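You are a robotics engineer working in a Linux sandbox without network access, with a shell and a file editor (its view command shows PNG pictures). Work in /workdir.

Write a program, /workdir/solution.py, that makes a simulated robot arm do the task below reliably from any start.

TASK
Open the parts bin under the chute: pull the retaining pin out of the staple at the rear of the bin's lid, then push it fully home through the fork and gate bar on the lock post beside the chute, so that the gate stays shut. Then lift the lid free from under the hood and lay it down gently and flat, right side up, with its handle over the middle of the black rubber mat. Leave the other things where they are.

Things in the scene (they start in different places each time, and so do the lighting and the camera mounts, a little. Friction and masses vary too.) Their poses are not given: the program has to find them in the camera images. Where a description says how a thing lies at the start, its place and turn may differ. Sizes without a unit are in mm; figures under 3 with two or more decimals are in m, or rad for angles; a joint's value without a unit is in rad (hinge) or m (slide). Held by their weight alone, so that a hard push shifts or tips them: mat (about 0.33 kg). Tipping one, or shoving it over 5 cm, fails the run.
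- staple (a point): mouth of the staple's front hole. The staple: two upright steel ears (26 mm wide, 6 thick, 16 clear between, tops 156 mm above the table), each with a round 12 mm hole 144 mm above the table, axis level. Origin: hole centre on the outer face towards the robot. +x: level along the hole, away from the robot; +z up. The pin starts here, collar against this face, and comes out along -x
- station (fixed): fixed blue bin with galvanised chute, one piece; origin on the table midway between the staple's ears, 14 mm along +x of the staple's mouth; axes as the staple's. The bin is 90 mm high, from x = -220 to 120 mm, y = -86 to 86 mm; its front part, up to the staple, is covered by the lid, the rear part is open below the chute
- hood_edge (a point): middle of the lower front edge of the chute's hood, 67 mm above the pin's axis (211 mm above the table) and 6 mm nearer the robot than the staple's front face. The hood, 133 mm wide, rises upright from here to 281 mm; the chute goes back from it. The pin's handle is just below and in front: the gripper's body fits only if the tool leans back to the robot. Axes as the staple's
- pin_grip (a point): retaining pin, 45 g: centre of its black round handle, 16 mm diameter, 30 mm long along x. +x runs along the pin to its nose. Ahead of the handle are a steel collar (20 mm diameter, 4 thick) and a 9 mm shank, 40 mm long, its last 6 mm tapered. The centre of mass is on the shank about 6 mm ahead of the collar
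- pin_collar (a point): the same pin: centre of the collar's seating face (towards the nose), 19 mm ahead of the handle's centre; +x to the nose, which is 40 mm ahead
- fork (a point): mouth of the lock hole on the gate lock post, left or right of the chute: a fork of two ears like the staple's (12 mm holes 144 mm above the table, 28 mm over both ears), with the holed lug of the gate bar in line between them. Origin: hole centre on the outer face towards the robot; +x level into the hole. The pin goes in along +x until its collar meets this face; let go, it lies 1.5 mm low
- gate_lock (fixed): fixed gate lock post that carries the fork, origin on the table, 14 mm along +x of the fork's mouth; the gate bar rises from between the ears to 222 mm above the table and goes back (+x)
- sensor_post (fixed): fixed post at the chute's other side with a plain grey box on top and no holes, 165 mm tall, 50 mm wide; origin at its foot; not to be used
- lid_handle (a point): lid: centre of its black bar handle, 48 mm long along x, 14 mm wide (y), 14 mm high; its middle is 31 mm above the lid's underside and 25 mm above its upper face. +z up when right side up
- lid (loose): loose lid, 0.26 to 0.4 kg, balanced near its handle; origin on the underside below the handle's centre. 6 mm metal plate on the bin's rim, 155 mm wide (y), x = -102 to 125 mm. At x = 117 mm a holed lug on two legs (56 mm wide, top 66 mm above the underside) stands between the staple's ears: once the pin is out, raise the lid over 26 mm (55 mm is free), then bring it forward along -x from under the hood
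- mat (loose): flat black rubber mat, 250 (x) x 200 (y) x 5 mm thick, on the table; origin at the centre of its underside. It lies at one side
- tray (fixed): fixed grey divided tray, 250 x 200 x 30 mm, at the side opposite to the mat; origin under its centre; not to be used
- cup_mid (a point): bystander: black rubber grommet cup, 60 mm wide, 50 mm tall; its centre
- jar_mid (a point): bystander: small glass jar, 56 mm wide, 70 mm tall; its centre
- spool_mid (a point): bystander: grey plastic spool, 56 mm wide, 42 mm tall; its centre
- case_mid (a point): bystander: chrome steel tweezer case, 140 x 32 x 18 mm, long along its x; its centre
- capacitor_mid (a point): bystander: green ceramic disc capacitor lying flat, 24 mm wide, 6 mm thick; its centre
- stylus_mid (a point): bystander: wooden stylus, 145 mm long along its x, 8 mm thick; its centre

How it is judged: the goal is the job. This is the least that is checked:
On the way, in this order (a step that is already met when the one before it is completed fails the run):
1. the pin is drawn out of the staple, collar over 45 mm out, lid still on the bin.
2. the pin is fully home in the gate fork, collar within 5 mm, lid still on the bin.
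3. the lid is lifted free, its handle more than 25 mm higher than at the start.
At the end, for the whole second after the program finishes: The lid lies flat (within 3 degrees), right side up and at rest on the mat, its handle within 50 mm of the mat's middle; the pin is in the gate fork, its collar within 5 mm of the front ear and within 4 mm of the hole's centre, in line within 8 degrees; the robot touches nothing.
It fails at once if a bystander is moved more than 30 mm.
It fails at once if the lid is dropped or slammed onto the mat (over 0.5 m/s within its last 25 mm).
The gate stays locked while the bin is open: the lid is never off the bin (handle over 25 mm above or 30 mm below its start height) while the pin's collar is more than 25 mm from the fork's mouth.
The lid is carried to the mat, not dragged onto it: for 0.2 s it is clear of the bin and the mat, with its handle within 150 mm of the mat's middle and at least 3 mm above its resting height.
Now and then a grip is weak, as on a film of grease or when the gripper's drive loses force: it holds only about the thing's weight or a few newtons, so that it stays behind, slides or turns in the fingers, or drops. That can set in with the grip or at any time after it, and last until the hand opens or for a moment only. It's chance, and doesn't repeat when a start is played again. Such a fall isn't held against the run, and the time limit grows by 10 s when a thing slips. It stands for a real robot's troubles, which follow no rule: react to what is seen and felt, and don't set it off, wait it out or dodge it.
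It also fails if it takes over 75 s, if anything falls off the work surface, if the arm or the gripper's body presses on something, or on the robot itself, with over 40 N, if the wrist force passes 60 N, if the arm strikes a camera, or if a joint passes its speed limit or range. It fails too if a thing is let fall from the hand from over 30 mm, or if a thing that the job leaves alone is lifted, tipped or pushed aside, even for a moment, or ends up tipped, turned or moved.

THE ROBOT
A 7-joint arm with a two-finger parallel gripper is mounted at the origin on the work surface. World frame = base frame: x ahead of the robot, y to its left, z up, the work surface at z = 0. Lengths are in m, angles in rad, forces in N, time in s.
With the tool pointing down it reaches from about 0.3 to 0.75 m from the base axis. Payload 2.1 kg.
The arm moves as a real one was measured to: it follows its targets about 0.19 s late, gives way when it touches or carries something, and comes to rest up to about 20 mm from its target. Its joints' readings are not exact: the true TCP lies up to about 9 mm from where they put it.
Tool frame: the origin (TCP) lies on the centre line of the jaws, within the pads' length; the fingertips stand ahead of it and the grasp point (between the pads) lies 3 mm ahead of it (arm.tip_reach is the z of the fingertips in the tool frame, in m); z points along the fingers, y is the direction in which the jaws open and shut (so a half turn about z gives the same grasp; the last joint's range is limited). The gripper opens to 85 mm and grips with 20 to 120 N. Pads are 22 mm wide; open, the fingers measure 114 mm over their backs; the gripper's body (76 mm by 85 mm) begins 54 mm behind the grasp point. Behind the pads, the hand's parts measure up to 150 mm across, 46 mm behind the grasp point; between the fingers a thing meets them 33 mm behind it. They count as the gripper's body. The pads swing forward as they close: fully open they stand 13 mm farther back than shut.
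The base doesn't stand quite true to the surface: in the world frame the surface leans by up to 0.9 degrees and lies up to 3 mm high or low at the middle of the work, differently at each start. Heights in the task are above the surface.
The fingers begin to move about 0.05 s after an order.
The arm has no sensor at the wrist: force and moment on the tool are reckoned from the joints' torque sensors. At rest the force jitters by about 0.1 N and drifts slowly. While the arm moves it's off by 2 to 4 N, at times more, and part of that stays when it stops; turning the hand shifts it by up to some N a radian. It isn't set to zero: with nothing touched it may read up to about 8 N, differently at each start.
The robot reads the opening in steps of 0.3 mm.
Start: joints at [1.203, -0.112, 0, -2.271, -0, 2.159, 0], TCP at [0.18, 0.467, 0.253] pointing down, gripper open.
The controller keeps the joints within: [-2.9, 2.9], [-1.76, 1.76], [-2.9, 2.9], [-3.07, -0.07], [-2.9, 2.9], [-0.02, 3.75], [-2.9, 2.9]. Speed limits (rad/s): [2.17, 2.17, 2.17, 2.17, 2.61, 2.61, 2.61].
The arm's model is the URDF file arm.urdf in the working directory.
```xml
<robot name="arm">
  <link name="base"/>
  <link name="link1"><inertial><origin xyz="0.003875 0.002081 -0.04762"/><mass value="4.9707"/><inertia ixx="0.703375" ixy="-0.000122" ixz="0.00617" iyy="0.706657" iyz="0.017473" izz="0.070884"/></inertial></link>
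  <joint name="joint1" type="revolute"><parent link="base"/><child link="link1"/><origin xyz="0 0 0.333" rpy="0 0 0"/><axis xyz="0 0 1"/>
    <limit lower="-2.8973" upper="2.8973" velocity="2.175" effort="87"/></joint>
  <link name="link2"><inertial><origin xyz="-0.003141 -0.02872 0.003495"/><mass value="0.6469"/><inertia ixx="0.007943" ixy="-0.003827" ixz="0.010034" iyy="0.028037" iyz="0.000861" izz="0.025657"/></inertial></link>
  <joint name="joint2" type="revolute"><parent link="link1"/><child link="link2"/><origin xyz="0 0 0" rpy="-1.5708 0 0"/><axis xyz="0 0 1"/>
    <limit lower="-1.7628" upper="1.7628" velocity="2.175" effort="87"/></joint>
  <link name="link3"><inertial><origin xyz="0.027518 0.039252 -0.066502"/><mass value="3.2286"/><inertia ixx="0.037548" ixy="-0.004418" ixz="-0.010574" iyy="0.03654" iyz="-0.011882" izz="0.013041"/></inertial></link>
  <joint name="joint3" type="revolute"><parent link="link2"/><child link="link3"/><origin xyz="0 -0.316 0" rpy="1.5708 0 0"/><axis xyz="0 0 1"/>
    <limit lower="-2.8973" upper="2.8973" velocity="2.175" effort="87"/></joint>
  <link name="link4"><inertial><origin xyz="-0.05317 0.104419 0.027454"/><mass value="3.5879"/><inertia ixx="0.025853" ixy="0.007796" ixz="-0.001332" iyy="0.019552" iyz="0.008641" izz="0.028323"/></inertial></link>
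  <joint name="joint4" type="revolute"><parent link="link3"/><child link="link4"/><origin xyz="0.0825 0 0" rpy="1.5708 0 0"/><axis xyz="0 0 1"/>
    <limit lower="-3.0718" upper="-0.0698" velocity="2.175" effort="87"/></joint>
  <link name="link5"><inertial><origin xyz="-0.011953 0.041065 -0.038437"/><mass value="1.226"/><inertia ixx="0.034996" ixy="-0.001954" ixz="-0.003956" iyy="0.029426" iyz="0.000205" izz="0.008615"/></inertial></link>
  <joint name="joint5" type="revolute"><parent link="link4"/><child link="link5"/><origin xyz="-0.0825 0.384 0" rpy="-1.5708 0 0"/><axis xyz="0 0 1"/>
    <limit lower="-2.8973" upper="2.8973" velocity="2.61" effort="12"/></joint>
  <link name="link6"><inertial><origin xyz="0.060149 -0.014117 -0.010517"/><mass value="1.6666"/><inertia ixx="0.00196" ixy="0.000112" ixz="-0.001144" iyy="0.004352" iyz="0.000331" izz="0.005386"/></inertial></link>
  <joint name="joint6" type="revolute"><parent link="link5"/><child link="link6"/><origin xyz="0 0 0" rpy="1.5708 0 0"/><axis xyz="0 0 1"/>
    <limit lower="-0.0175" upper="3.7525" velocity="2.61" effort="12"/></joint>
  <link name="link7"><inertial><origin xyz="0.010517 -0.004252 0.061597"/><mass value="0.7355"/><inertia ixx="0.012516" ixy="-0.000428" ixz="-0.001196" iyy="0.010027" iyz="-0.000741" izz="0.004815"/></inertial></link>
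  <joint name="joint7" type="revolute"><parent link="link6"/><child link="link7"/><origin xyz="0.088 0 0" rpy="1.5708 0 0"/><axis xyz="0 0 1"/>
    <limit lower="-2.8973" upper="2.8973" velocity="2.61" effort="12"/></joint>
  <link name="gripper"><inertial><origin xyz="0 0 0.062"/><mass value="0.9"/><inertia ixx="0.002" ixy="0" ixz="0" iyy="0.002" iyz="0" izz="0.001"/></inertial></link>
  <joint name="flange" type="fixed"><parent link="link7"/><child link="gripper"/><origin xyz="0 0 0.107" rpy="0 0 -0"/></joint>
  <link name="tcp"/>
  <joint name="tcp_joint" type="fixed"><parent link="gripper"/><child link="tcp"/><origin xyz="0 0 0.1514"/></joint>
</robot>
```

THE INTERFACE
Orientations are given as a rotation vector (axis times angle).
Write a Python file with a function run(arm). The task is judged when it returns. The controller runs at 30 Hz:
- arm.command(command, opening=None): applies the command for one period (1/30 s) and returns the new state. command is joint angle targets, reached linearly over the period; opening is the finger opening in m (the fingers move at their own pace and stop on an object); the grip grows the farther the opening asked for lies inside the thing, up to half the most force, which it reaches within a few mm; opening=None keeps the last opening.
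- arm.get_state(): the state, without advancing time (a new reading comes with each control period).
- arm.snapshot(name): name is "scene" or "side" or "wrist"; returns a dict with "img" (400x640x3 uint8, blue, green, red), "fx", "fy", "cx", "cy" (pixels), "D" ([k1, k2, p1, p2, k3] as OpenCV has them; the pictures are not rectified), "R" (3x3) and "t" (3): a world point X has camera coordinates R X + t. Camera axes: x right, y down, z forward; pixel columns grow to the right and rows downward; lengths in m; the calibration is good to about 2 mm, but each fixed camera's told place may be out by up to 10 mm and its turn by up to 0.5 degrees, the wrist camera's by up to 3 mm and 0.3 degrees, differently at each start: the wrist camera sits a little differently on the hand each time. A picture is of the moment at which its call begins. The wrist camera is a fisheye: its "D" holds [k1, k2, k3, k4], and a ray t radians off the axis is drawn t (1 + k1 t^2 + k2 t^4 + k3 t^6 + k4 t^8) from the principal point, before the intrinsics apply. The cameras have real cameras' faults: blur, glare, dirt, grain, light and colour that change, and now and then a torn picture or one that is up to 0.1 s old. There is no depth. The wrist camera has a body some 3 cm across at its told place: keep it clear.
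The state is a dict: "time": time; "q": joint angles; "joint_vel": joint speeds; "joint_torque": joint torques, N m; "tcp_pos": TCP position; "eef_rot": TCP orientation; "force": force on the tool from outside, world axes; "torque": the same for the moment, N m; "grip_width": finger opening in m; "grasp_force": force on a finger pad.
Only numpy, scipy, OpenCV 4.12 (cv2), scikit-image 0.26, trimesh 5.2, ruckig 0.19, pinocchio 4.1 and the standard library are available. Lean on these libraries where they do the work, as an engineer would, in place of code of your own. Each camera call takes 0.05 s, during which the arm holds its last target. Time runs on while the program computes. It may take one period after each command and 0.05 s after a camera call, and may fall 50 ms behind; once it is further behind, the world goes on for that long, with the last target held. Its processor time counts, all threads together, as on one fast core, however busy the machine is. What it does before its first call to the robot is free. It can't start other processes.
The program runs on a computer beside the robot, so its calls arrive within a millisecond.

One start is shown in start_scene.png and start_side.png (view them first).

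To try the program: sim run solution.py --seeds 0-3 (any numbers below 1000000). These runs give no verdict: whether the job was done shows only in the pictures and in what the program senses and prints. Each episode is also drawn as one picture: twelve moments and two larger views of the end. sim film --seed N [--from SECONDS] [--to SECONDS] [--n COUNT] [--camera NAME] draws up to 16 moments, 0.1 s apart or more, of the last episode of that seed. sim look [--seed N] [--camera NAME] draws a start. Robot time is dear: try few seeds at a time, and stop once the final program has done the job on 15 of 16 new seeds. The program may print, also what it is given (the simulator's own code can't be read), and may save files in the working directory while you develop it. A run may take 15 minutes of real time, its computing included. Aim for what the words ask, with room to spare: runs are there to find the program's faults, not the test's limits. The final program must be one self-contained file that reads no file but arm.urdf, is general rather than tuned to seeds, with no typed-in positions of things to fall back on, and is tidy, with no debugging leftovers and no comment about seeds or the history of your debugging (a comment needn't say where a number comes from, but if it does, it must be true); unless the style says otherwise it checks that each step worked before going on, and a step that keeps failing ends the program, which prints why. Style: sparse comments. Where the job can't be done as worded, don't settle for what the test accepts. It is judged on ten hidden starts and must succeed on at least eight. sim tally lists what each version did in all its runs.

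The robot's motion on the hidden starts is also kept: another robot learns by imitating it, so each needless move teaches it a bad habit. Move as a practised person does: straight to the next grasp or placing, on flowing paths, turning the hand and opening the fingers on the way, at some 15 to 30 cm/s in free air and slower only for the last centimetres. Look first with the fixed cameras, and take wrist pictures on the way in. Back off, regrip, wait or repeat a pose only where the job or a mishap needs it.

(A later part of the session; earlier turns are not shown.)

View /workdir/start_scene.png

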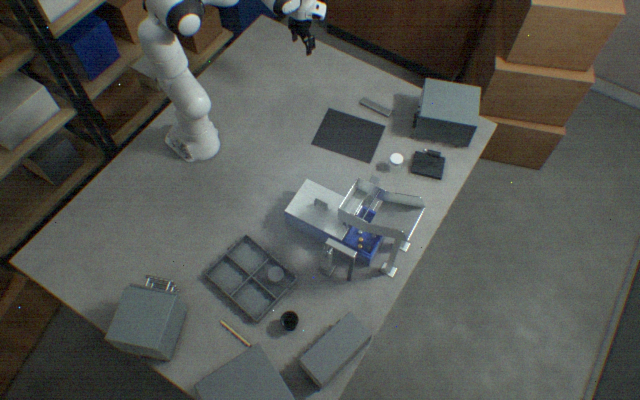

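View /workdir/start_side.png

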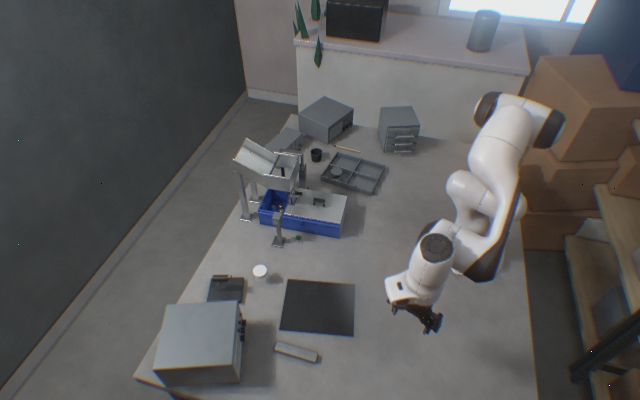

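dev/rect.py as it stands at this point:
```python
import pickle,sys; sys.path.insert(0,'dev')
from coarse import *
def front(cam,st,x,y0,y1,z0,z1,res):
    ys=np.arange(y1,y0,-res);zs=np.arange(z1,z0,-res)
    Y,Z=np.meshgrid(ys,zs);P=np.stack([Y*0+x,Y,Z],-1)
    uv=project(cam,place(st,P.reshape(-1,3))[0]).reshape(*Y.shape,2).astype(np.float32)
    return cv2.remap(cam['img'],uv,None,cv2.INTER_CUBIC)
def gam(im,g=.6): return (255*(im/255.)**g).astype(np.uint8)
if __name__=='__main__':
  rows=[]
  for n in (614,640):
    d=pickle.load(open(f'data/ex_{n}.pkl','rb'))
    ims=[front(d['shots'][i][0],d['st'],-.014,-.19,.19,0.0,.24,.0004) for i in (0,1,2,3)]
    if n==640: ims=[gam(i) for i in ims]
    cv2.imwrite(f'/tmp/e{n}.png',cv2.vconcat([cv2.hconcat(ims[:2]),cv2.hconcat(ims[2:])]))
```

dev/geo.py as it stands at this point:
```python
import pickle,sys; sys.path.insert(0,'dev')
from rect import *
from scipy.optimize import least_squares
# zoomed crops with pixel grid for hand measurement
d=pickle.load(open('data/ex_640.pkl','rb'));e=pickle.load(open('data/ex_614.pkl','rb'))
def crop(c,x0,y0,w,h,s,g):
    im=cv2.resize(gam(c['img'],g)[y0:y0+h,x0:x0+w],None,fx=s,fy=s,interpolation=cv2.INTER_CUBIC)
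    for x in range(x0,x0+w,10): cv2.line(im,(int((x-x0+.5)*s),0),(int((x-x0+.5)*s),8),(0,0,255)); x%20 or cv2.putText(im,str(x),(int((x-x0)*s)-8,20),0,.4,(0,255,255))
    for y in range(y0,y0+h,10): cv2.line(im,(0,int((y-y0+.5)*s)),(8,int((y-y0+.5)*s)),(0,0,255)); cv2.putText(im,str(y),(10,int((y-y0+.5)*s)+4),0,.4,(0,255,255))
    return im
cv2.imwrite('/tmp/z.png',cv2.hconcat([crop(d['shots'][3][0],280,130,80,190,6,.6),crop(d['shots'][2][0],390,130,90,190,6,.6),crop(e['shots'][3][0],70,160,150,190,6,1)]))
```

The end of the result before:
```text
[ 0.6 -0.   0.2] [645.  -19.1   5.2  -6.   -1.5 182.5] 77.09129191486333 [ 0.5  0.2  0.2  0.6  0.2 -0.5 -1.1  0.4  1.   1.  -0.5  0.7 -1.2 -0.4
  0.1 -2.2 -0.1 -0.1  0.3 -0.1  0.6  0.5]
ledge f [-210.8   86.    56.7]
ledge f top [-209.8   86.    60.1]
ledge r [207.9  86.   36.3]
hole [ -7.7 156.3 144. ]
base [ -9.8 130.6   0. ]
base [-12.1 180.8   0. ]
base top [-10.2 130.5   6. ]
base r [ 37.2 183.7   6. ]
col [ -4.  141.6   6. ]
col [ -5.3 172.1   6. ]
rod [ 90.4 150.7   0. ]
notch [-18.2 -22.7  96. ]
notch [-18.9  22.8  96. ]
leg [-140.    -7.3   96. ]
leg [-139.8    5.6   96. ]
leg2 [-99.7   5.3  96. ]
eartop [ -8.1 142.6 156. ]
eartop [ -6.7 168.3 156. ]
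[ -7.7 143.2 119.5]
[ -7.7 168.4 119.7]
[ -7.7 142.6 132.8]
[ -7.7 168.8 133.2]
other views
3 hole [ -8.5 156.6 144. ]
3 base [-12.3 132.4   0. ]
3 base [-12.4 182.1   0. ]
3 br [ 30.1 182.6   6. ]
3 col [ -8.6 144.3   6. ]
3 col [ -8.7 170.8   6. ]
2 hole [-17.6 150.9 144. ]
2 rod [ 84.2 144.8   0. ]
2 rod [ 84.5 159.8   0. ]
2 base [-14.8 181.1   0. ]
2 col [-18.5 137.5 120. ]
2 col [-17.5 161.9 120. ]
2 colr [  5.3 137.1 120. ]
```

```bash
cd /workdir; cat > dev/a_head.py <<'E'
"""Move the retaining pin from the bin's staple to the gate fork, then lay the lid on the mat."""
import itertools

import cv2
import numpy as np
import pinocchio
from scipy.spatial.transform import Rotation

cv2.setNumThreads(1)
MM = 1e-3
TICK = 1 / 30


class Failure(Exception):
    pass


def euler(roll, pitch, yaw):
    return pinocchio.rpy.rpyToMatrix(float(roll), float(pitch), float(yaw))


def grid(*axes):
    return np.stack(np.meshgrid(*axes, indexing="ij"), -1).reshape(-1, len(axes))


def place(poses, points):
    """Points of a thing at each of several (x, y, yaw) poses."""
    x, y, yaw = np.atleast_2d(poses).T[:, :, None]
    c, s = np.cos(yaw), np.sin(yaw)
    px, py, pz = points.T
    return np.stack([x + c * px - s * py, y + s * px + c * py, 0 * x + pz], -1)


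def eye(cam):
    return -cam["R"].T @ cam["t"]


def project(cam, points):
    c = points @ cam["R"].T + cam["t"]
    k = cam["D"]
    if len(k) == 4:
        r = np.hypot(c[..., 0], c[..., 1]) + 1e-12
        t = np.arctan2(r, c[..., 2])
        t2 = t * t
        scale = t * (1 + t2 * (k[0] + t2 * (k[1] + t2 * (k[2] + t2 * k[3])))) / r
    else:
        r2 = (c[..., 0] ** 2 + c[..., 1] ** 2) / c[..., 2] ** 2
        scale = (1 + r2 * (k[0] + r2 * (k[1] + r2 * k[4]))) / c[..., 2]
    return c[..., :2] * scale[..., None] * [cam["fx"], cam["fy"]] + [cam["cx"], cam["cy"]]


def sample(image, uv):
    flat = uv.astype(np.float32).reshape(-1, uv.shape[-2], 2)
    out = cv2.remap(image, flat, None, cv2.INTER_LINEAR, borderMode=cv2.BORDER_REPLICATE)
    return out.reshape(uv.shape[:-1] + image.shape[2:])


E
cat > dev/c_track.py <<'E'
# ---------------------------------------------------------------- wrist camera

BIN, LID, GATE, PIN = range(4)
# (part, x range, y range, z range) in mm; the gate's are about its own foot.
BOXES = [
    (BIN, -220, 120, -77.5, 77.5, 0, 90),
    (BIN, -14, -8, -13, 13, 90, 156),
    (LID, -219, 8, -77.5, 77.5, 90, 96),
    (LID, -141, -93, -7, 7, 114, 128),
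    (LID, -141, -131, -7, 7, 96, 114),
    (LID, -103, -93, -7, 7, 96, 114),
    (LID, -3, 3, -28, 28, 96, 156),
    (GATE, -20, 20, -25, 25, 0, 6),
    (GATE, -14, 14, -13, 13, 6, 120),
    (GATE, -14, -8, -13, 13, 120, 156),
    (GATE, -3, 3, -12, 12, 132, 222),
    (GATE, 84, 98, -7, 7, 0, 216),
    (PIN, -47, -18, -7, 7, 135.5, 149.5),
]


def line(part, a, b, count, mirror=False):
    """Rows of (part, midpoint, half length vector) along a straight edge."""
    a, b = np.array(a) * MM, np.array(b) * MM
    rows = [np.r_[part, a + (b - a) * (i + .5) / count, (b - a) / count / 2] for i in range(count)]
    return rows + [r * [1, 1, -1, 1, 1, -1, 1] for r in rows if mirror]


def ring(part, centre, radius, count):
    angles = np.arange(count) * 2 * np.pi / count
    half = 1.5 * radius / count
    return [np.r_[part, (centre + radius * np.array([0, c, s])) * MM, half * np.array([0, -s, c]) * MM]
            for c, s in zip(np.cos(angles), np.sin(angles))]


EDGE_LIST = [
    line(BIN, (-220, -75, 0), (-220, 75, 0), 8),
    line(BIN, (-220, 77.5, 4), (-220, 77.5, 70), 4, True),
    line(BIN, (120, -75, 90), (120, 75, 90), 8),
    line(BIN, (-14, 13, 98), (-14, 13, 155), 5, True),
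    line(BIN, (-14, -12, 156), (-14, 12, 156), 3),
    line(LID, (-219, -75, 93), (-219, 75, 93), 8),
    line(LID, (-215, 77.5, 96), (5, 77.5, 96), 12, True),
    line(LID, (8, 32, 96), (8, 75, 96), 4, True),
    line(LID, (-19, -20, 96), (-19, 20, 96), 4),
    line(LID, (-3, 28, 100), (-3, 28, 154), 4, True),
    line(LID, (-140, 7, 128), (-94, 7, 128), 5, True),
    line(LID, (-93, -6, 128), (-93, 6, 128), 3),
    line(LID, (-141, 7, 98), (-141, 7, 127), 3, True),
    line(LID, (-141, -6, 96), (-141, 6, 96), 2),
    ring(PIN, (-48, 0, 142.5), 8, 14),
    line(GATE, (-20, -23, 0), (-20, 23, 0), 3),
    line(GATE, (-18, 25, 6), (18, 25, 6), 2, True),
    line(GATE, (-14, 13, 10), (-14, 13, 155), 11, True),
    line(GATE, (14, 13, 10), (14, 13, 118), 6, True),
    line(GATE, (-14, -11, 120), (-14, 11, 120), 2),
    line(GATE, (-14, -11, 156), (-14, 11, 156), 3),
    line(GATE, (-3, 12, 162), (-3, 12, 215), 3, True),
    line(GATE, (84, 7, 5), (84, 7, 200), 7, True),
    ring(GATE, (-14, 0, 144), 6, 14),
]
EDGES = np.vstack(EDGE_LIST)
# Upper outline of the gripper in the wrist picture: (columns from the middle, row) per opening.
OUTLINES = {
    0.016: [(0, 225), (36, 225), (60, 250), (130, 262), (150, 262), (190, 310), (200, 400)],
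    0.040: [(0, 298), (24, 298), (27, 225), (55, 225), (80, 252), (130, 258), (200, 320), (210, 400)],
    0.085: [(0, 298), (58, 298), (62, 230), (95, 230), (120, 258), (175, 262), (228, 345), (232, 400)],
}


def clear_of_hand(uv, opening):
    outline = np.array(OUTLINES[min(OUTLINES, key=lambda w: abs(w - opening))])
    u, v = uv.T
    return (v > 6) & (np.abs(u - 320) < 310) & (v < np.interp(np.abs(u - 320), *outline.T) - 2)


def edge_image(img):
    f = np.sqrt(img.astype(np.float32) + 4)
    return cv2.transform(f, np.float32([[.25, .5, .25], [.35, 0, -.35]]))


def edge_profiles(image, uv, along, reach):
    """Edge strength, 0 to 1, at each pixel up to `reach` either side of each piece of edge."""
    normal = along[:, ::-1] * [1, -1] / (np.linalg.norm(along, axis=1, keepdims=True) + 1e-9)
    across = np.arange(-reach - 1, reach + 2)[:, None] * normal[:, None, None]
    strip = uv[:, None, None] + np.linspace(-.8, .8, 5)[:, None, None] * along[:, None, None] + across
    values = sample(image, strip).mean(1)
    slope = np.linalg.norm(values[:, 2:] - values[:, :-2], axis=-1)
    return slope / (slope + 4 * np.median(slope) + .1), slope, normal


class Tracker:
    """Kalman filter that fits the station's and the gate's edges to wrist pictures.

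    State: station position and roll, pitch, yaw in the arm's own coordinates; (x, y, yaw) of
    the lid, the gate and the pin in the station's frame; the age of the picture.
    """

    def __init__(self, station, gate):
        self.x = np.r_[station[:2], 0, 0, 0, station[2], 0, 0, 0, gate, 0, 0, 0, 0]
        self.cov = np.diag(np.r_[.012, .012, .006, .012, .012, .04, .0005, .0005, .004,
                                 .015, .015, .06, .0005, .001, .001, .03] ** 2)
        self.parts = {BIN, LID, GATE, PIN}
        self.last_eye = None
        self.rng = np.random.default_rng(0)

    def frame(self, part, x=None):
        x = self.x if x is None else x
        rot = euler(*x[3:6])
        if part == BIN:
            return rot, x[:3]
        dx, dy, yaw = x[3 + 3 * part:6 + 3 * part]
        return rot @ euler(0, 0, yaw), x[:3] + rot @ [dx, dy, 0]

    def point(self, part, local):
        rot, origin = self.frame(part)
        return origin + rot @ local

    def yaw(self, part):
        rot = self.frame(part)[0]
        return np.arctan2(rot[1, 0], rot[0, 0])

    def world(self, x, cam, parts, local):
        rots, origins = map(np.array, zip(*[self.frame(p, x) for p in range(4)]))
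        points = np.einsum("nij,nj->ni", rots[parts], local) + origins[parts]
        return points + x[-1] * (cam["velocity"] + np.cross(cam["spin"], points - eye(cam)))

    def unhidden(self, cam, points):
        seen = np.ones(len(points), bool)
        for part in self.parts:
            rot, origin = self.frame(part)
            box = np.array([b[1:] for b in BOXES if b[0] == part])[:, None] * MM
            start = (eye(cam) - origin) @ rot
            ray = (points - origin) @ rot - start + 1e-9
            a, b = (box[..., ::2] + .0006 - start) / ray, (box[..., 1::2] - .0006 - start) / ray
            enter, leave = np.minimum(a, b).max(-1), np.maximum(a, b).min(-1)
            seen &= ~((enter < leave) & (enter < .995) & (leave > 0)).any(0)
        return seen

    def measure(self, x, cam, image, edges, reach):
        parts = edges[:, 0].astype(int)
        pixels = lambda state, local=edges[:, 1:4]: project(cam, self.world(state, cam, parts, local))
        uv = pixels(x)
        strength, slope, normal = edge_profiles(image, uv, pixels(x, edges[:, 1:4] + edges[:, 4:]) - uv, reach)
        jac = np.array([((pixels(x + d) - uv) * normal).sum(1) for d in np.eye(len(x)) * 1e-5]).T / 1e-5
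        return strength, slope, jac

    def update(self, cam):
        """Fit one picture; returns the share of each part's edges that were found."""
        moved = 0 if self.last_eye is None else np.linalg.norm(eye(cam) - self.last_eye)
        prior, cov = self.x.copy(), self.cov.copy()
        cov[:6, :6] += np.diag(np.r_[[.0003 + .015 * moved] * 3, [.001 + .02 * moved] * 3] ** 2)
        prior[-1] = cov[-1] = cov[:, -1] = 0
        cov[-1, -1] = .025 ** 2
        edges = EDGES[np.isin(EDGES[:, 0], list(self.parts))]
        points = self.world(prior, cam, edges[:, 0].astype(int), edges[:, 1:4])
        edges = edges[self.unhidden(cam, points) & clear_of_hand(project(cam, points), cam["opening"])]
        if len(edges) < 20:
            return np.zeros(4)
        image = edge_image(cam["img"])
        x = prior + search(*self.measure(prior, cam, image, edges, 24)[::2], cov, self.rng)
        strength, slope, jac = self.measure(x, cam, image, edges, 5)
        step, info, found, miss = refine(strength, slope, jac, prior - x, cov)
        self.dbg = (x + step, edges, found, miss)
        if found.mean() > .5:
            self.x, self.cov, self.last_eye = x + step, np.linalg.inv(info), eye(cam)
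        return np.array([found[edges[:, 0] == p].sum() / max(8, (edges[:, 0] == p).sum()) for p in range(4)])


def search(strength, jac, cov, rng, rounds=5, count=400):
    """Cross-entropy search for the change of state that lays the most edges on picture edges."""
    width = strength.shape[1]
    root = np.linalg.cholesky(cov)
    shift = (jac @ root).astype(np.float32)
    mean, spread = np.zeros(len(cov)), np.eye(len(cov)) * 1.3
    rows = np.arange(len(jac)) * width
    for _ in range(rounds):
        z = mean + rng.standard_normal((count, len(cov))) @ spread.T
        z[0] = mean
        blur = np.clip(np.median(np.linalg.norm(shift @ spread, axis=1)) / 3, .6, 3)
        table = cv2.GaussianBlur(strength ** 2, (2 * int(3 * blur) + 1, 1), blur) * (1 + blur) / 2
        at = np.clip(z.astype(np.float32) @ shift.T + width / 2, 0, width - 1).astype(np.int32)
        score = table.ravel()[at + rows].sum(1) - .25 * (z ** 2).sum(1)
        elite = z[np.argsort(-score)[:count // 12]]
        mean = elite.mean(0)
        spread = np.linalg.cholesky(.8 * np.cov(elite.T) + .2 * spread @ spread.T)
    return root @ mean


def refine(strength, slope, jac, to_prior, cov):
    """Robust least squares on the nearest strong edge of each piece."""
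    rows, reach = np.arange(len(jac)), strength.shape[1] // 2
    peaks = (strength * (slope >= cv2.dilate(slope, np.ones((1, 3)))))[:, 1:-1]
    prior_info = np.linalg.inv(cov)
    step = np.zeros(len(cov))
    for window in (3, 2.5, 2, 1.5, 1.2, 1.2):
        expected = jac @ step
        near = np.exp(-.5 * ((np.arange(1 - reach, reach) - expected[:, None]) / window) ** 2)
        k = np.argmax(peaks * near, 1) + 1
        a, b, c = slope[rows, k - 1], slope[rows, k], slope[rows, k + 1]
        offset = k - reach + np.clip(.5 * (a - c) / np.minimum(a - 2 * b + c, -1e-6), -.5, .5)
        miss = offset - expected
        weight = 2 * peaks[rows, k - 1] ** 2 / (1 + (miss / window / .7) ** 2) ** 2
        info = prior_info + jac.T * weight @ jac
        step = np.linalg.solve(info, prior_info @ to_prior + jac.T @ (weight * offset))
    return step, info, (np.abs(miss) < 1.3) & (peaks[rows, k - 1] > .3), miss


E
cat > dev/vis.py <<'E'
def overlay(tr,cam,s=2,g=.7):
    x,edges,found,miss=tr.dbg
    im=cv2.resize((255*(cam['img']/255.)**g).astype(np.uint8),None,fx=s,fy=s,interpolation=cv2.INTER_CUBIC)
    p=edges[:,0].astype(int)
    a=project(cam,tr.world(x,cam,p,edges[:,1:4]-.5*edges[:,4:]));b=project(cam,tr.world(x,cam,p,edges[:,1:4]+.5*edges[:,4:]))
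    for u,v,f in zip(a,b,found): cv2.line(im,tuple((((u+.5)*s-.5)*16).astype(int)),tuple((((v+.5)*s-.5)*16).astype(int)),(0,255,0) if f else (0,0,255),1,cv2.LINE_AA,4)
    return im
E
cat > dev/t2.py <<'E'
import pickle,time
for f in ('a_head','c_track','vis'): exec(open(f'dev/{f}.py').read())
np.set_printoptions(precision=1,suppress=True,linewidth=170)
T=[]
for n,g in ((614,(0,-.15,0)),(640,(0,.15,0))):
    d=pickle.load(open(f'data/ex_{n}.pkl','rb'));tr=Tracker(d['st'],g)
    for i,(cam,s) in enumerate(d['shots'][:4]):
        cam.update(velocity=np.zeros(3),spin=np.zeros(3),opening=s['grip_width'])
        t=time.time();f=tr.update(cam);print(round(time.time()-t,3),f*100,tr.x*1e3)
        if i!=2: T.append(overlay(tr,cam)[40:640,300:940] if i<3 else overlay(tr,cam)[40:640,130:770])
cv2.imwrite('/tmp/z.png',cv2.vconcat([cv2.hconcat(T[:3]),cv2.hconcat(T[3:])]))
E
OMP_NUM_THREADS=1 python dev/t2.py
```

View /tmp/z.png

```text
0.035 [100.  100.   46.7 100. ] [ 634.7  -30.6    9.1   -2.    -4.9 -189.6    0.2   -0.     0.    10.2 -150.9  -94.     0.1   -0.3    0.     0. ]
0.022 [ 96.7 100.   57.4 100. ] [ 632.7  -32.3    7.8    1.9   -6.9 -188.8    0.5    0.1   -0.3   11.1 -151.7  -93.     0.2   -0.2    0.     0. ]
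0.02 [ 93.3  91.5  44.4 100. ] [ 632.6  -32.4    7.5    2.    -8.1 -189.2    0.5    0.1   -0.2   10.9 -151.7  -91.5    0.2   -0.2    0.     0. ]
0.019 [100.   87.1  56.6  78.6] [ 632.8  -30.9    9.5    2.4  -10.8 -189.3    0.5    0.    -0.4   10.8 -151.7  -93.9    0.3   -0.2    0.     0. ]
0.022 [100.   92.9  75.4  75. ] [645.  -17.4   5.1  -2.7   3.4 189.1   0.2  -0.1  -0.2   3.2 153.8  -9.8   0.   -0.1   0.    0. ]
0.028 [95.5 94.3 83.6 92.9] [643.6 -18.7   3.7  -2.    0.8 186.    0.3   0.   -0.1   4.4 154.5 -14.    0.1  -0.3   0.    0. ]
0.019 [88.9 94.7 89.6 90.9] [643.  -18.9   3.4  -3.6  -0.2 185.4   0.3   0.    0.1   5.2 154.9 -15.    0.2  -0.5   0.    0. ]
0.017 [86.4 88.1 84.6 85.7] [644.5 -17.1   4.6  -3.8   0.6 184.9   0.2   0.   -0.1   5.4 155.2 -15.    0.4  -0.4   0.    0. ]
```

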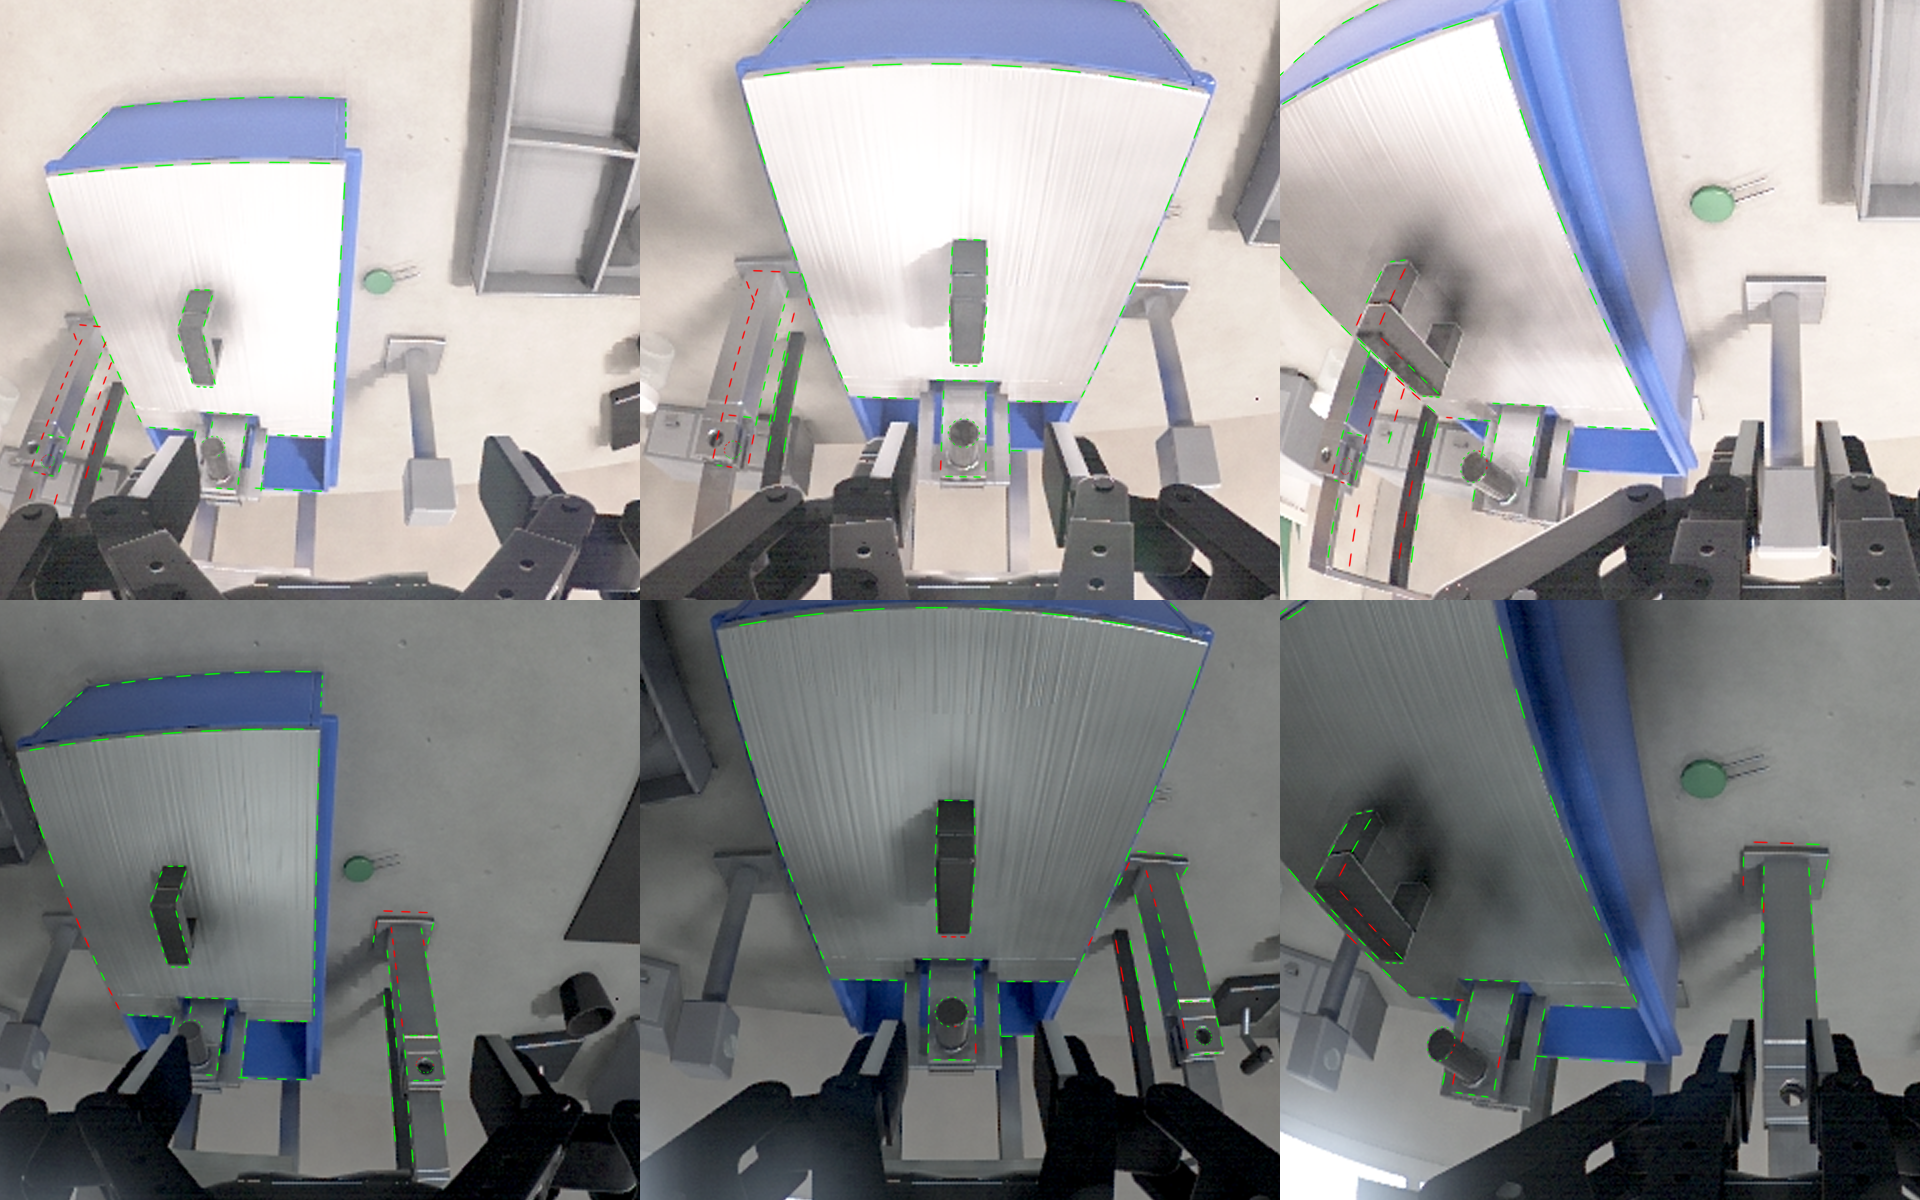

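```bash
cd /workdir; python - <<'E'
s=open('dev/c_track.py').read()
s=s.replace("def __init__(self, station, gate):","def __init__(self, station):").replace("0, 0, 0, gate, 0, 0, 0, 0]","np.zeros(10)]")
s=s.replace(".015, .015, .06,",".002, .002, .02,").replace("self.parts = {BIN, LID, GATE, PIN}","self.parts = {BIN, LID, PIN}\n        self.gate_votes = np.zeros((2, len(GATE_STEPS)))")
s=s.replace('''    def unhidden(self, cam, points):
        seen = np.ones(len(points), bool)
        for part in self.parts:
            rot, origin = self.frame(part)
''','''    def visible(self, x, cam, parts):
        edges = EDGES[np.isin(EDGES[:, 0], list(parts))]
        points = self.world(x, cam, edges[:, 0].astype(int), edges[:, 1:4])
        seen = clear_of_hand(project(cam, points), cam["opening"])
        for part in self.parts | parts:
            rot, origin = self.frame(part, x)
''').replace("        return seen\n","        return edges[seen]\n")
s=s.replace('''        edges = EDGES[np.isin(EDGES[:, 0], list(self.parts))]
        points = self.world(prior, cam, edges[:, 0].astype(int), edges[:, 1:4])
        edges = edges[self.unhidden(cam, points) & clear_of_hand(project(cam, points), cam["opening"])]
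''','''        edges = self.visible(prior, cam, self.parts)
''')
s=s.replace('''np.linalg.inv(info), eye(cam)
''','''np.linalg.inv(info), eye(cam)
            if GATE not in self.parts:
                self.vote_for_gate(cam, image)
''')
s=s.replace('''

def search(''','''
    def vote_for_gate(self, cam, image, reach=40):
        for votes, side in zip(self.gate_votes, (-1, 1)):
            x = self.x.copy()
            x[9:12] = 0, side * GATE_OFFSET, 0
            edges = self.visible(x, cam, {GATE})
            if len(edges) < 15:
                continue
            strength, _, jac = self.measure(x, cam, image, edges, reach)
            table = cv2.GaussianBlur(strength ** 2, (5, 1), .8)
            table -= table.mean(1, keepdims=True)
            at = np.clip(GATE_STEPS @ jac[:, 9:12].T.astype(np.float32) + reach + .5, 0, 2 * reach)
            votes += table.ravel()[at.astype(np.int32) + np.arange(len(edges)) * (2 * reach + 1)].sum(1)
        best = self.gate_votes.max(1)
        if best.max() > 40 and best.max() > 1.4 * best.min():
            k = best.argmax()
            self.x[9:12] = GATE_STEPS[self.gate_votes[k].argmax()] + [0, (2 * k - 1) * GATE_OFFSET, 0]
            self.parts.add(GATE)


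def search(''')
s=s.replace("# Upper outline",'''GATE_OFFSET = .155
GATE_STEPS = grid(np.arange(-.03, .031, .003), np.arange(-.03, .031, .0015), np.arange(-.2, .21, .05))
GATE_STEPS = GATE_STEPS.astype(np.float32)
# Upper outline''').replace("-20, 20, -25","-18, 18, -25").replace("(-20, -23, 0), (-20, 23, 0)","(-18, -23, 0), (-18, 23, 0)")
open('dev/c_track.py','w').write(s)
E
sed -i 's/Tracker(d\[.st.\],g)/Tracker(d["st"])/; s/f\*100,/f*100,tr.gate_votes.max(1),/' dev/t2.py; OMP_NUM_THREADS=1 python dev/t2.py
cat > dev/d_arm.py <<'E'
# ---------------------------------------------------------------- motion

# The arm behaves as a joint spring plus a spring at the flange, with dry friction and a dead time.
JOINT_STIFFNESS = np.diag([40., 30, 50, 25, 35, 25, 10])
JOINT_DAMPING = np.diag([5.3, 7.3, 5.2, 5.5, 3.5, 2, 1])
FLANGE_STIFFNESS = np.diag([400.] * 3 + [15] * 3)
FLANGE_DAMPING = np.diag([37.] * 3 + [2] * 3)
FRICTION = np.array([.86, .8, .79, .87, .67, .92, .47])
ROTOR_INERTIA = np.array([.2, .3, .19, .19, .075, .04, .05])
FEEDBACK = np.array([.9, .9, .9, .9, .6, .7, .5])
LEAD = 3 * TICK
MOBILITY = np.diag([1, 1, .4, 1, .6, 1, 1])
TURN_RATE = .8


def tool_rotation(yaw, lean):
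    return euler(np.pi, -lean, yaw)


def smooth_ramp(t, span, blend):
    """A ramp from 0 to 1 over `span` seconds, averaged over a Hann window of `blend` seconds."""
    def integral(t):
        u = np.clip(t / blend, 0, 1)
        return blend * (u * u / 2 + (np.cos(2 * np.pi * u) - 1) / (4 * np.pi ** 2)) + np.maximum(t - blend, 0)
    return (integral(t) - integral(t - span)) / span


class Robot:
    """Follows TCP poses (x, y, z, yaw, lean) with the arm's lag and friction made up for."""

    def __init__(self, arm, model):
        self.arm, self.model, self.data = arm, model, model.createData()
        self.tcp, self.flange = model.getFrameId("tcp"), model.getFrameId("gripper")
        self.state = arm.get_state()
        self.bias = np.zeros(7)
        self.opening = None
        self.stay()

    def stay(self):
        """Take the pose that the arm is in as the one asked for."""
        self.pose = self.measured()
        self.plan = [(self.state["time"], np.array(self.state["q"]))]

    def measured(self):
        rot = Rotation.from_rotvec(self.state["eef_rot"]).as_matrix()
        yaw = np.arctan2(rot[0, 1], -rot[1, 1])
        return np.r_[self.state["tcp_pos"], yaw, np.arcsin(rot[2, 0])]

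    def jacobian(self, q, frame):
        return pinocchio.computeFrameJacobian(self.model, self.data, q, frame, pinocchio.LOCAL_WORLD_ALIGNED)

    def solve(self, pose, q):
        rot, start = tool_rotation(*pose[3:]), q
        for i in range(5):
            jac = self.jacobian(q, self.tcp)
            now = pinocchio.updateFramePlacement(self.model, self.data, self.tcp)
            error = np.r_[pose[:3] - now.translation, pinocchio.log3(rot @ now.rotation.T)]
            inverse = MOBILITY @ jac.T @ np.linalg.inv(jac @ MOBILITY @ jac.T + 1e-5 * np.eye(6))
            q = q + inverse @ error
            if i == 0:
                untwist = -.8 * np.linalg.norm(q - start) * q * [0, 0, 1, 0, .3, 0, 0]
                q = q + untwist - inverse @ jac @ untwist
        if np.any(q < self.model.lowerPositionLimit + .03) or np.any(q > self.model.upperPositionLimit - .03):
            raise Failure("the pose needed is out of the joints' range")
        return q

    def planned(self, t):
        times, joints = zip(*self.plan)
        return np.array([np.interp(t, times, j) for j in np.array(joints).T])

    def step(self, pose, soft=False, pause=0.):
        """One period towards `pose`. `soft` lets the arm give way; `pause` is a hold to follow."""
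        now = self.state["time"]
        due = now + LEAD + TICK + pause / 2
        last_time, last_q = self.plan[-1]
        if due - last_time > 4 * TICK:
            self.plan.append((due - TICK, last_q))
        self.pose, self.plan = pose, self.plan[-12:] + [(due, self.solve(pose, last_q))]
        before, q, after = (self.planned(due - k * TICK) for k in (2, 1, 0))
        v, a = (after - before) / (2 * TICK), (after - 2 * q + before) / TICK ** 2
        error = self.planned(now) - self.state["q"]
        speed = (self.planned(now + TICK / 2) - self.planned(now - TICK / 2)) / TICK
        ahead = (error + .06 * (speed - self.state["joint_vel"])) * (not soft)
        jac = self.jacobian(q, self.flange)
        stiffness = JOINT_STIFFNESS + jac.T @ FLANGE_STIFFNESS @ jac
        if not soft:
            self.bias += 4 * TICK * stiffness @ np.clip(error, -.004, .004)
            self.bias = np.clip(self.bias, -4, 4)
        torque = pinocchio.rnea(self.model, self.data, q, v, a).copy()
        torque += ROTOR_INERTIA * a - pinocchio.computeGeneralizedGravity(self.model, self.data, q)
        torque += (JOINT_DAMPING + jac.T @ FLANGE_DAMPING @ jac) @ v
        torque += .85 * FRICTION * np.tanh((v + 3 * ahead) / .008) + self.bias
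        self.state = self.arm.command(q + np.linalg.solve(stiffness, torque) + FEEDBACK * ahead, self.opening)

    def picture(self):
        state = self.state
        cam = self.arm.snapshot("wrist")
        twist = self.jacobian(np.array(state["q"]), self.tcp) @ state["joint_vel"]
        cam.update(velocity=twist[:3] + np.cross(twist[3:], eye(cam) - state["tcp_pos"]), spin=twist[3:],
                   opening=state["grip_width"], tcp=np.array(state["tcp_pos"]),
                   tool=Rotation.from_rotvec(state["eef_rot"]).as_matrix())
        return cam

    def follow(self, route, speeds, blend=.45, settle=0., look=None, every=.25, soft=None, stop=None):
        """Flow through the poses of `route()`, which may change on the way as `look` sees more.

        Returns True if `stop()` ended the move early.
        """
        start, points = self.pose, np.array(route())
        legs = np.diff(np.vstack([start, points]), axis=0)
        spans = np.maximum(np.linalg.norm(legs[:, :3], axis=1) / speeds,
                           np.linalg.norm(legs[:, 3:], axis=1) / TURN_RATE) + 1e-3
        begins = np.cumsum(spans) - spans
        end = spans.sum() + blend + settle
        t, looked, drift, middle = 0., -every, points, points
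        while t < end:
            before = self.state["time"]
            looking = look is not None and t - looked >= every
            pause = .05 * looking
            share = smooth_ramp(t + TICK + pause / 2 - begins, spans, blend)
            self.leg = share.sum()
            middle = middle + .3 * (np.array(route()) - middle)
            drift = drift + .3 * (middle - drift)
            pose = start + share @ np.diff(np.vstack([start, drift]), axis=0)
            self.step(pose, soft is not None and soft(), pause)
            if stop is not None and stop():
                return True
            if looking:
                look()
                self.state, looked = self.arm.get_state(), t
            t += min(self.state["time"] - before, 4 * TICK)
        return False

    def hold(self, seconds, **options):
        pose = self.pose
        return self.follow(lambda: [pose], [1.], blend=seconds, **options)


E
sed -n '/^def blueness/,$p' dev/coarse.py > dev/b_fixed.py
cat > dev/e_job.py <<'E'
LEAN=.6
def run(arm):
    r=Robot(arm,MODEL)
    cams=[arm.snapshot('scene'),arm.snapshot('side')]
    st,_=find_station(cams); tr=Tracker(st); r.state=arm.get_state()
    def look():
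        if r.leg>.55:
            cam=r.picture(); f=tr.update(cam); print(round(r.state['time'],2),(f*100).round(),(tr.x*1e3).round(1),tr.gate_votes.max(1).round())
    def at(part,p):
        yaw=tr.yaw(part); return np.r_[tr.point(part,p)-tool_rotation(yaw,LEAN)[:,2]*.012,yaw,LEAN]
    g=np.array([-.038,0,.1425])
    r.opening=.04
    r.follow(lambda:[at(PIN,g+[-.085,0,.09]),at(PIN,g+[-.02,0,.024]),at(PIN,g)],[.28,.14,.06],look=look,settle=.15)
    r.leg=1
    look()
    r.opening=0.
    r.hold(.7,soft=lambda:True,look=look)
    r.stay();p=r.pose;ax=tr.frame(BIN)[0][:,0]
    r.follow(lambda:[p+np.r_[-.044*ax,0,0]+[0,0,.001,0,0],p+np.r_[-.058*ax,0,0]+[0,0,.008,0,0]],[.07,.1],look=look,soft=lambda:r.leg<.9)
    def look():
        cam=r.picture(); f=tr.update(cam); print(round(r.state['time'],2),(f*100).round(),(tr.x*1e3).round(1))
    tr.parts.discard(PIN)
    if GATE in tr.parts:
        r.follow(lambda:[at(GATE,g+[-.055,0,.004]),at(GATE,g+[-.046,0,.0015])],[.2,.05],look=look,settle=.5)
MODEL=pinocchio.buildModelFromUrdf('arm.urdf')
E
cat > dev/rec.py <<'E'

_run=run
def run(arm):
    import pickle,traceback
    np.set_printoptions(precision=1,suppress=True,linewidth=200)
    log=[];shots=[]
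    _step=Robot.step
    def step(self,*a,**k):
        _step(self,*a,**k)
        s=dict(self.state);s['qd']=self.planned(s['time']);s['pose']=self.pose;s['op']=self.opening;log.append(s)
    Robot.step=step
    class A:
        tip_reach=arm.tip_reach
        def get_state(s): return arm.get_state()
        def command(s,q,opening=None): return arm.command(q,opening)
        def snapshot(s,n):
            st=arm.get_state();c=arm.snapshot(n);c['name']=n;c['state']=st;shots.append(c);return c
    try: _run(A())
    except Exception: print(traceback.format_exc())
    finally:
        Robot.step=_step
        k=int(abs(shots[0]['t'].sum())*1e7)%100000;print('key',k)
        pickle.dump(dict(log=log,shots=shots),open(f'data/k_{k}.pkl','wb'))
E
cat > dev/go.sh <<'E'
cd /workdir; cat dev/[a-e]_*.py > solution.py; cat solution.py dev/rec.py $2 > dev/try.py
sim run dev/try.py --seeds $1 > /tmp/o.txt; grep -v 'key\|drawn, pic' /tmp/o.txt
python - <<'P'
import re,os
for s,k in re.findall(r'seed (\d+):.*?key (\d+)',open('/tmp/o.txt').read(),re.S): os.rename(f'data/k_{k}.pkl',f'data/run_{s}.pkl')
P
E
bash dev/go.sh 2-3
```

```text
0.055 [100.   98.6   0.  100. ] [ 8.7 10.1] [ 634.7  -30.5    9.2   -1.3   -4.3 -189.1    0.2   -0.    -0.1    0.     0.     0.     0.1   -0.3    0.     0. ]
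0.038 [ 93.3 100.    0.  100. ] [19.8 15.3] [ 632.8  -32.2    7.8    1.9   -6.8 -188.3    0.4    0.    -0.3    0.     0.     0.     0.2   -0.2    0.     0. ]
0.034 [ 86.7  89.8   0.  100. ] [30.3 19.9] [ 632.7  -32.4    7.5    1.8   -8.1 -188.6    0.5    0.1   -0.2    0.     0.     0.     0.2   -0.2    0.     0. ]
0.029 [100.   85.7   0.   78.6] [39.7 22.8] [ 632.8  -30.9    9.5    1.6  -10.8 -188.5    0.4    0.    -0.4    0.     0.     0.     0.3   -0.2    0.     0. ]
0.041 [100.   91.4   0.   75. ] [ 5.9 20.8] [645.3 -18.    4.9  -6.2   2.8 186.9   0.2  -0.1  -0.    0.    0.    0.    0.1  -0.1   0.    0. ]
0.048 [95.5 95.7  0.  92.9] [10.4 37.7] [643.7 -18.9   3.6  -4.    1.  185.7   0.3  -0.   -0.2   0.    0.   -0.    0.1  -0.3   0.   -0. ]
0.037 [88.9 93.   0.  90.9] [16.6 53.1] [643.1 -19.2   3.1  -6.    0.5 185.    0.3  -0.   -0.    6.  155.   -0.    0.2  -0.5   0.    0. ]
0.018 [86.4 88.1 92.3 85.7] [16.6 53.1] [644.3 -17.3   4.6  -5.2   1.  184.9   0.1  -0.   -0.4   6.2 155.4   1.6   0.4  -0.3   0.   -0. ]
seed 2: ran (9.35 s, 0.05 s of it while the program computed)
  peaks (forces smoothed over 0.04 s; joint_speed as a share of its limit): {'wrist_N': 15.81, 'joint_speed': 1.0}
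  printed:
    1.52 [84. 78.  0. 50.] [ 648.2  -47.1    3.3    1.2    5.7 -151.5    0.     0.    -0.4    0.     0.     0.    -0.    -0.     0.    16.4] [8. 2.]
    1.77 [55. 79.  0. 64.] [ 648.1  -50.3    3.5    2.     5.1 -156.     0.1    0.    -0.8    0.     0.     0.     0.    -0.     0.    11.3] [14.  2.]
    2.02 [27. 81.  0. 79.] [ 647.8  -53.6    3.8    0.3    3.8 -159.5    0.    -0.    -0.7    0.     0.     0.     0.    -0.     0.    10.9] [21.  2.]
    2.3 [16. 68.  0. 38.] [ 647.2  -56.5    4.7    1.6    2.4 -164.3    0.    -0.1   -0.7    0.     0.     0.     0.     0.1   -0.    10.4] [27.  6.]
    2.55 [19. 76.  0. 71.] [ 647.6  -58.5    4.6    3.2    0.7 -163.5    0.    -0.1   -0.7    0.     0.     0.     0.1   -0.2    0.    10.2] [36.  9.]
    2.8 [79. 94.  0. 93.] [ 648.8  -59.6    4.5    6.4   -4.6 -162.1    0.1   -0.    -0.9    3.  -155.    50.     0.2   -0.3    0.     9.4] [44. 17.]
    3.05 [85. 93. 58. 79.] [ 648.8  -59.7    4.2    7.5   -7.8 -161.2    0.1   -0.    -0.7    2.3 -155.6   52.3    0.3   -0.2    0.     9.9] [44. 17.]
    3.3 [85. 84. 66. 79.] [ 649.1  -60.2    3.7    7.8   -9.6 -160.9    0.    -0.    -0.7    2.2 -155.6   54.1    0.5   -0.2    0.     7.5] [44. 17.]
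    3.55 [92. 85. 62. 93.] [ 649.   -60.2    3.3    7.7  -10.2 -160.    -0.    -0.    -0.7    2.2 -155.5   54.4    0.7   -0.2    0.     1.4] [44. 17.]
    3.8 [92. 82. 72. 71.] [ 649.   -60.2    3.3    7.3  -10.4 -159.9   -0.     0.    -0.7    2.1 -155.5   54.9    0.7   -0.2    0.    -0.7] [44. 17.]
    4.05 [85. 80. 77. 93.] [ 648.8  -60.2    3.3    7.   -10.5 -159.6   -0.     0.    -0.6    2.1 -155.4   54.9    0.8   -0.1    0.     1. ] [44. 17.]
    4.1 [92. 82. 74. 93.] [ 648.8  -60.3    3.3    6.8  -10.5 -159.4   -0.1    0.1   -0.6    2.1 -155.4   55.     0.9   -0.1    0.    -0.1] [44. 17.]
    4.65 [25. 87. 79.  0.] [ 648.6  -60.3    3.3    6.6  -10.7 -159.    -0.1    0.1   -0.6    2.1 -155.4   55.3    0.9   -0.1    0.     0.2] [44. 17.]
    5.4 [ 0. 78. 68.  0.] [ 648.6  -60.2    3.3    6.3  -10.4 -158.9   -0.1    0.1   -0.6    2.1 -155.4   55.4    0.9   -0.1    0.    -0.9] [44. 17.]
    5.65 [ 0. 85. 69.  0.] [ 648.6  -60.1    3.3    6.3  -10.7 -158.7   -0.1    0.1   -0.6    2.2 -155.4   54.9    0.9   -0.1    0.     3.9] [44. 17.]
    5.9 [ 0. 94. 69.  0.] [ 647.9  -59.8    3.     6.5  -10.5 -158.2   -0.1    0.1   -0.6    2.1 -155.4   54.2    0.9   -0.1    0.     8.3] [44. 17.]
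    6.12 [50. 98. 66.  0.] [ 647.7  -59.8    3.1    7.   -10.3 -157.8   -0.1    0.1   -1.1    2.1 -155.3   53.1    0.9   -0.1    0.     0.6]
    6.37 [38. 84. 65.  0.] [ 647.6  -59.8    3.2    6.9   -9.8 -157.6   -0.     0.1   -1.2    2.1 -155.3   52.6    1.    -0.1    0.     2.4]
    6.62 [62. 39. 35.  0.] [ 647.6  -59.8    3.2    6.9   -9.8 -157.6   -0.     0.1   -1.2    2.1 -155.3   52.6    1.    -0.1    0.     2.4]
    6.87 [78. 53. 67.  0.] [ 647.3  -59.7    3.3    6.8  -10.  -157.4   -0.     0.1   -1.1    2.1 -155.4   52.6    0.9   -0.1    0.    14. ]
    7.12 [12. 75. 66.  0.] [ 647.4  -59.7    3.5    7.    -9.2 -158.3   -0.1    0.1   -1.     2.1 -155.4   52.7    0.9   -0.1    0.    -3.3]
    7.37 [31. 41.  9.  0.] [ 647.4  -59.7    3.5    7.    -9.2 -158.3   -0.1    0.1   -1.     2.1 -155.4   52.7    0.9   -0.1    0.    -3.3]
    7.62 [ 0. 38.  6.  0.] [ 647.4  -59.7    3.5    7.    -9.2 -158.3   -0.1    0.1   -1.     2.1 -155.4   52.7    0.9   -0.1    0.    -3.3]
    7.87 [70. 80. 12.  0.] [ 646.8  -60.4    3.7    8.8   -9.5 -157.6   -0.     0.1   -1.     2.2 -155.4   52.7    0.9   -0.1    0.    23.4]
seed 3: ran (9.61 s, 0.23 s of it while the program computed)
  peaks (forces smoothed over 0.04 s; joint_speed as a share of its limit): {'wrist_N': 2.19, 'joint_speed': 0.98}
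  printed:
    1.96 [66. 60.  0. 14.] [659.6 -55.    7.9  -1.2  -3.7  43.9  -0.    0.1  -0.5   0.    0.    0.    0.   -0.    0.    8.9] [9. 3.]
    2.24 [56. 56.  0. 14.] [659.9 -58.5   8.7   1.5  -7.5  42.5  -0.1   0.1  -0.6   0.    0.    0.   -0.   -0.1   0.    6.9] [20.  3.]
    2.52 [23. 44.  0. 29.] [659.9 -58.5   8.7   1.5  -7.5  42.5  -0.1   0.1  -0.6   0.    0.    0.   -0.   -0.1   0.    6.9] [20.  3.]
    2.77 [11. 46.  0. 88.] [659.9 -58.5   8.7   1.5  -7.5  42.5  -0.1   0.1  -0.6   0.    0.    0.   -0.   -0.1   0.    6.9] [20.  3.]
    3.02 [68. 95.  0. 79.] [662.5 -66.9   5.7  -1.5 -20.6  36.9  -0.    0.   -0.8   0.    0.    0.    0.1   0.1  -0.   16. ] [33. 11.]
    3.27 [71. 90.  0. 71.] [ 663.7  -66.5    4.7   -2.2  -23.    36.9    0.     0.1   -0.9    3.  -155.    50.     0.2    0.1   -0.     6.7] [46. 20.]
    3.52 [100.  89.  57.  86.] [ 664.2  -67.     4.4   -3.2  -24.9   36.6    0.     0.1   -0.5    3.4 -156.    34.3    0.3    0.1   -0.     8.2] [46. 20.]
    3.77 [100.  85.  61.  79.] [ 664.2  -67.1    4.    -3.7  -25.6   36.8    0.     0.1   -0.3    3.3 -155.9   28.9    0.4    0.2   -0.     6.9] [46. 20.]
    4.03 [ 92.  71.  63. 100.] [ 664.2  -67.2    3.9   -3.9  -26.3   37.    -0.     0.1   -0.3    3.4 -155.9   27.6    0.5    0.2   -0.     1.5] [46. 20.]
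    4.28 [100.  78.  77.  93.] [ 664.1  -67.3    4.    -4.5  -26.6   37.3   -0.     0.1   -0.3    3.4 -155.9   26.1    0.6    0.2   -0.     0. ] [46. 20.]
    4.39 [100.  80.  79. 100.] [ 664.   -67.3    3.9   -4.9  -26.6   37.3   -0.     0.1   -0.3    3.5 -155.9   25.1    0.7    0.2   -0.     0.2] [46. 20.]
    4.94 [25. 83. 80.  0.] [ 664.   -67.3    3.9   -5.2  -26.8   37.2   -0.     0.1   -0.3    3.5 -155.9   24.3    0.7    0.2   -0.    -0.6] [46. 20.]
    5.69 [ 0. 82. 70.  0.] [ 664.   -67.2    4.    -5.1  -27.    37.    -0.     0.1   -0.3    3.5 -155.8   24.2    0.7    0.2   -0.    -3.5] [46. 20.]
    5.94 [ 0. 85. 76.  0.] [ 664.1  -67.2    4.1   -4.9  -27.    36.7   -0.     0.1   -0.3    3.5 -155.8   23.9    0.7    0.2   -0.    -8.2] [46. 20.]
    6.19 [12. 98. 64.  0.] [ 663.2  -66.9    3.8   -4.4  -27.4   36.8   -0.     0.1   -0.1    3.6 -155.6   24.1    0.8    0.1   -0.    12.1] [46. 20.]
    6.41 [50. 96. 78.  0.] [ 663.   -66.9    3.9   -4.3  -27.3   36.6   -0.     0.     0.1    3.6 -155.5   23.9    0.8    0.1   -0.     0.5]
    6.66 [62. 92. 67.  0.] [ 663.   -66.9    4.    -3.7  -27.4   36.6   -0.     0.     0.4    3.7 -155.4   24.4    0.8    0.1   -0.     4.7]
    6.91 [62. 59. 19.  0.] [ 663.   -66.9    4.    -3.7  -27.4   36.6   -0.     0.     0.4    3.7 -155.4   24.4    0.8    0.1   -0.     4.7]
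    7.16 [90. 62.  0.  0.] [ 663.   -66.9    4.    -3.7  -27.4   36.6   -0.     0.     0.4    3.7 -155.4   24.4    0.8    0.1   -0.     4.7]
    7.41 [86. 63.  0.  0.] [ 661.5  -67.7    2.5   -3.4  -27.4   36.8    0.     0.     0.6    3.7 -155.4   24.6    0.8    0.1   -0.    13.9]
    7.66 [88. 93. 12.  0.] [ 661.4  -67.7    2.3   -5.2  -26.5   35.1    0.     0.     0.5    3.7 -155.4   24.4    0.8    0.1   -0.     0.6]
    7.91 [88. 93. 12.  0.] [ 661.4  -67.9    2.3   -6.1  -26.2   34.5   -0.     0.     0.4    3.6 -155.3   24.3    0.8    0.1   -0.     5.7]
    8.16 [75. 94.  6.  0.] [ 661.3  -68.1    2.3   -7.1  -26.    33.7   -0.     0.     0.3    3.6 -155.3   24.2    0.8    0.1   -0.    -1.2]
2 run
```

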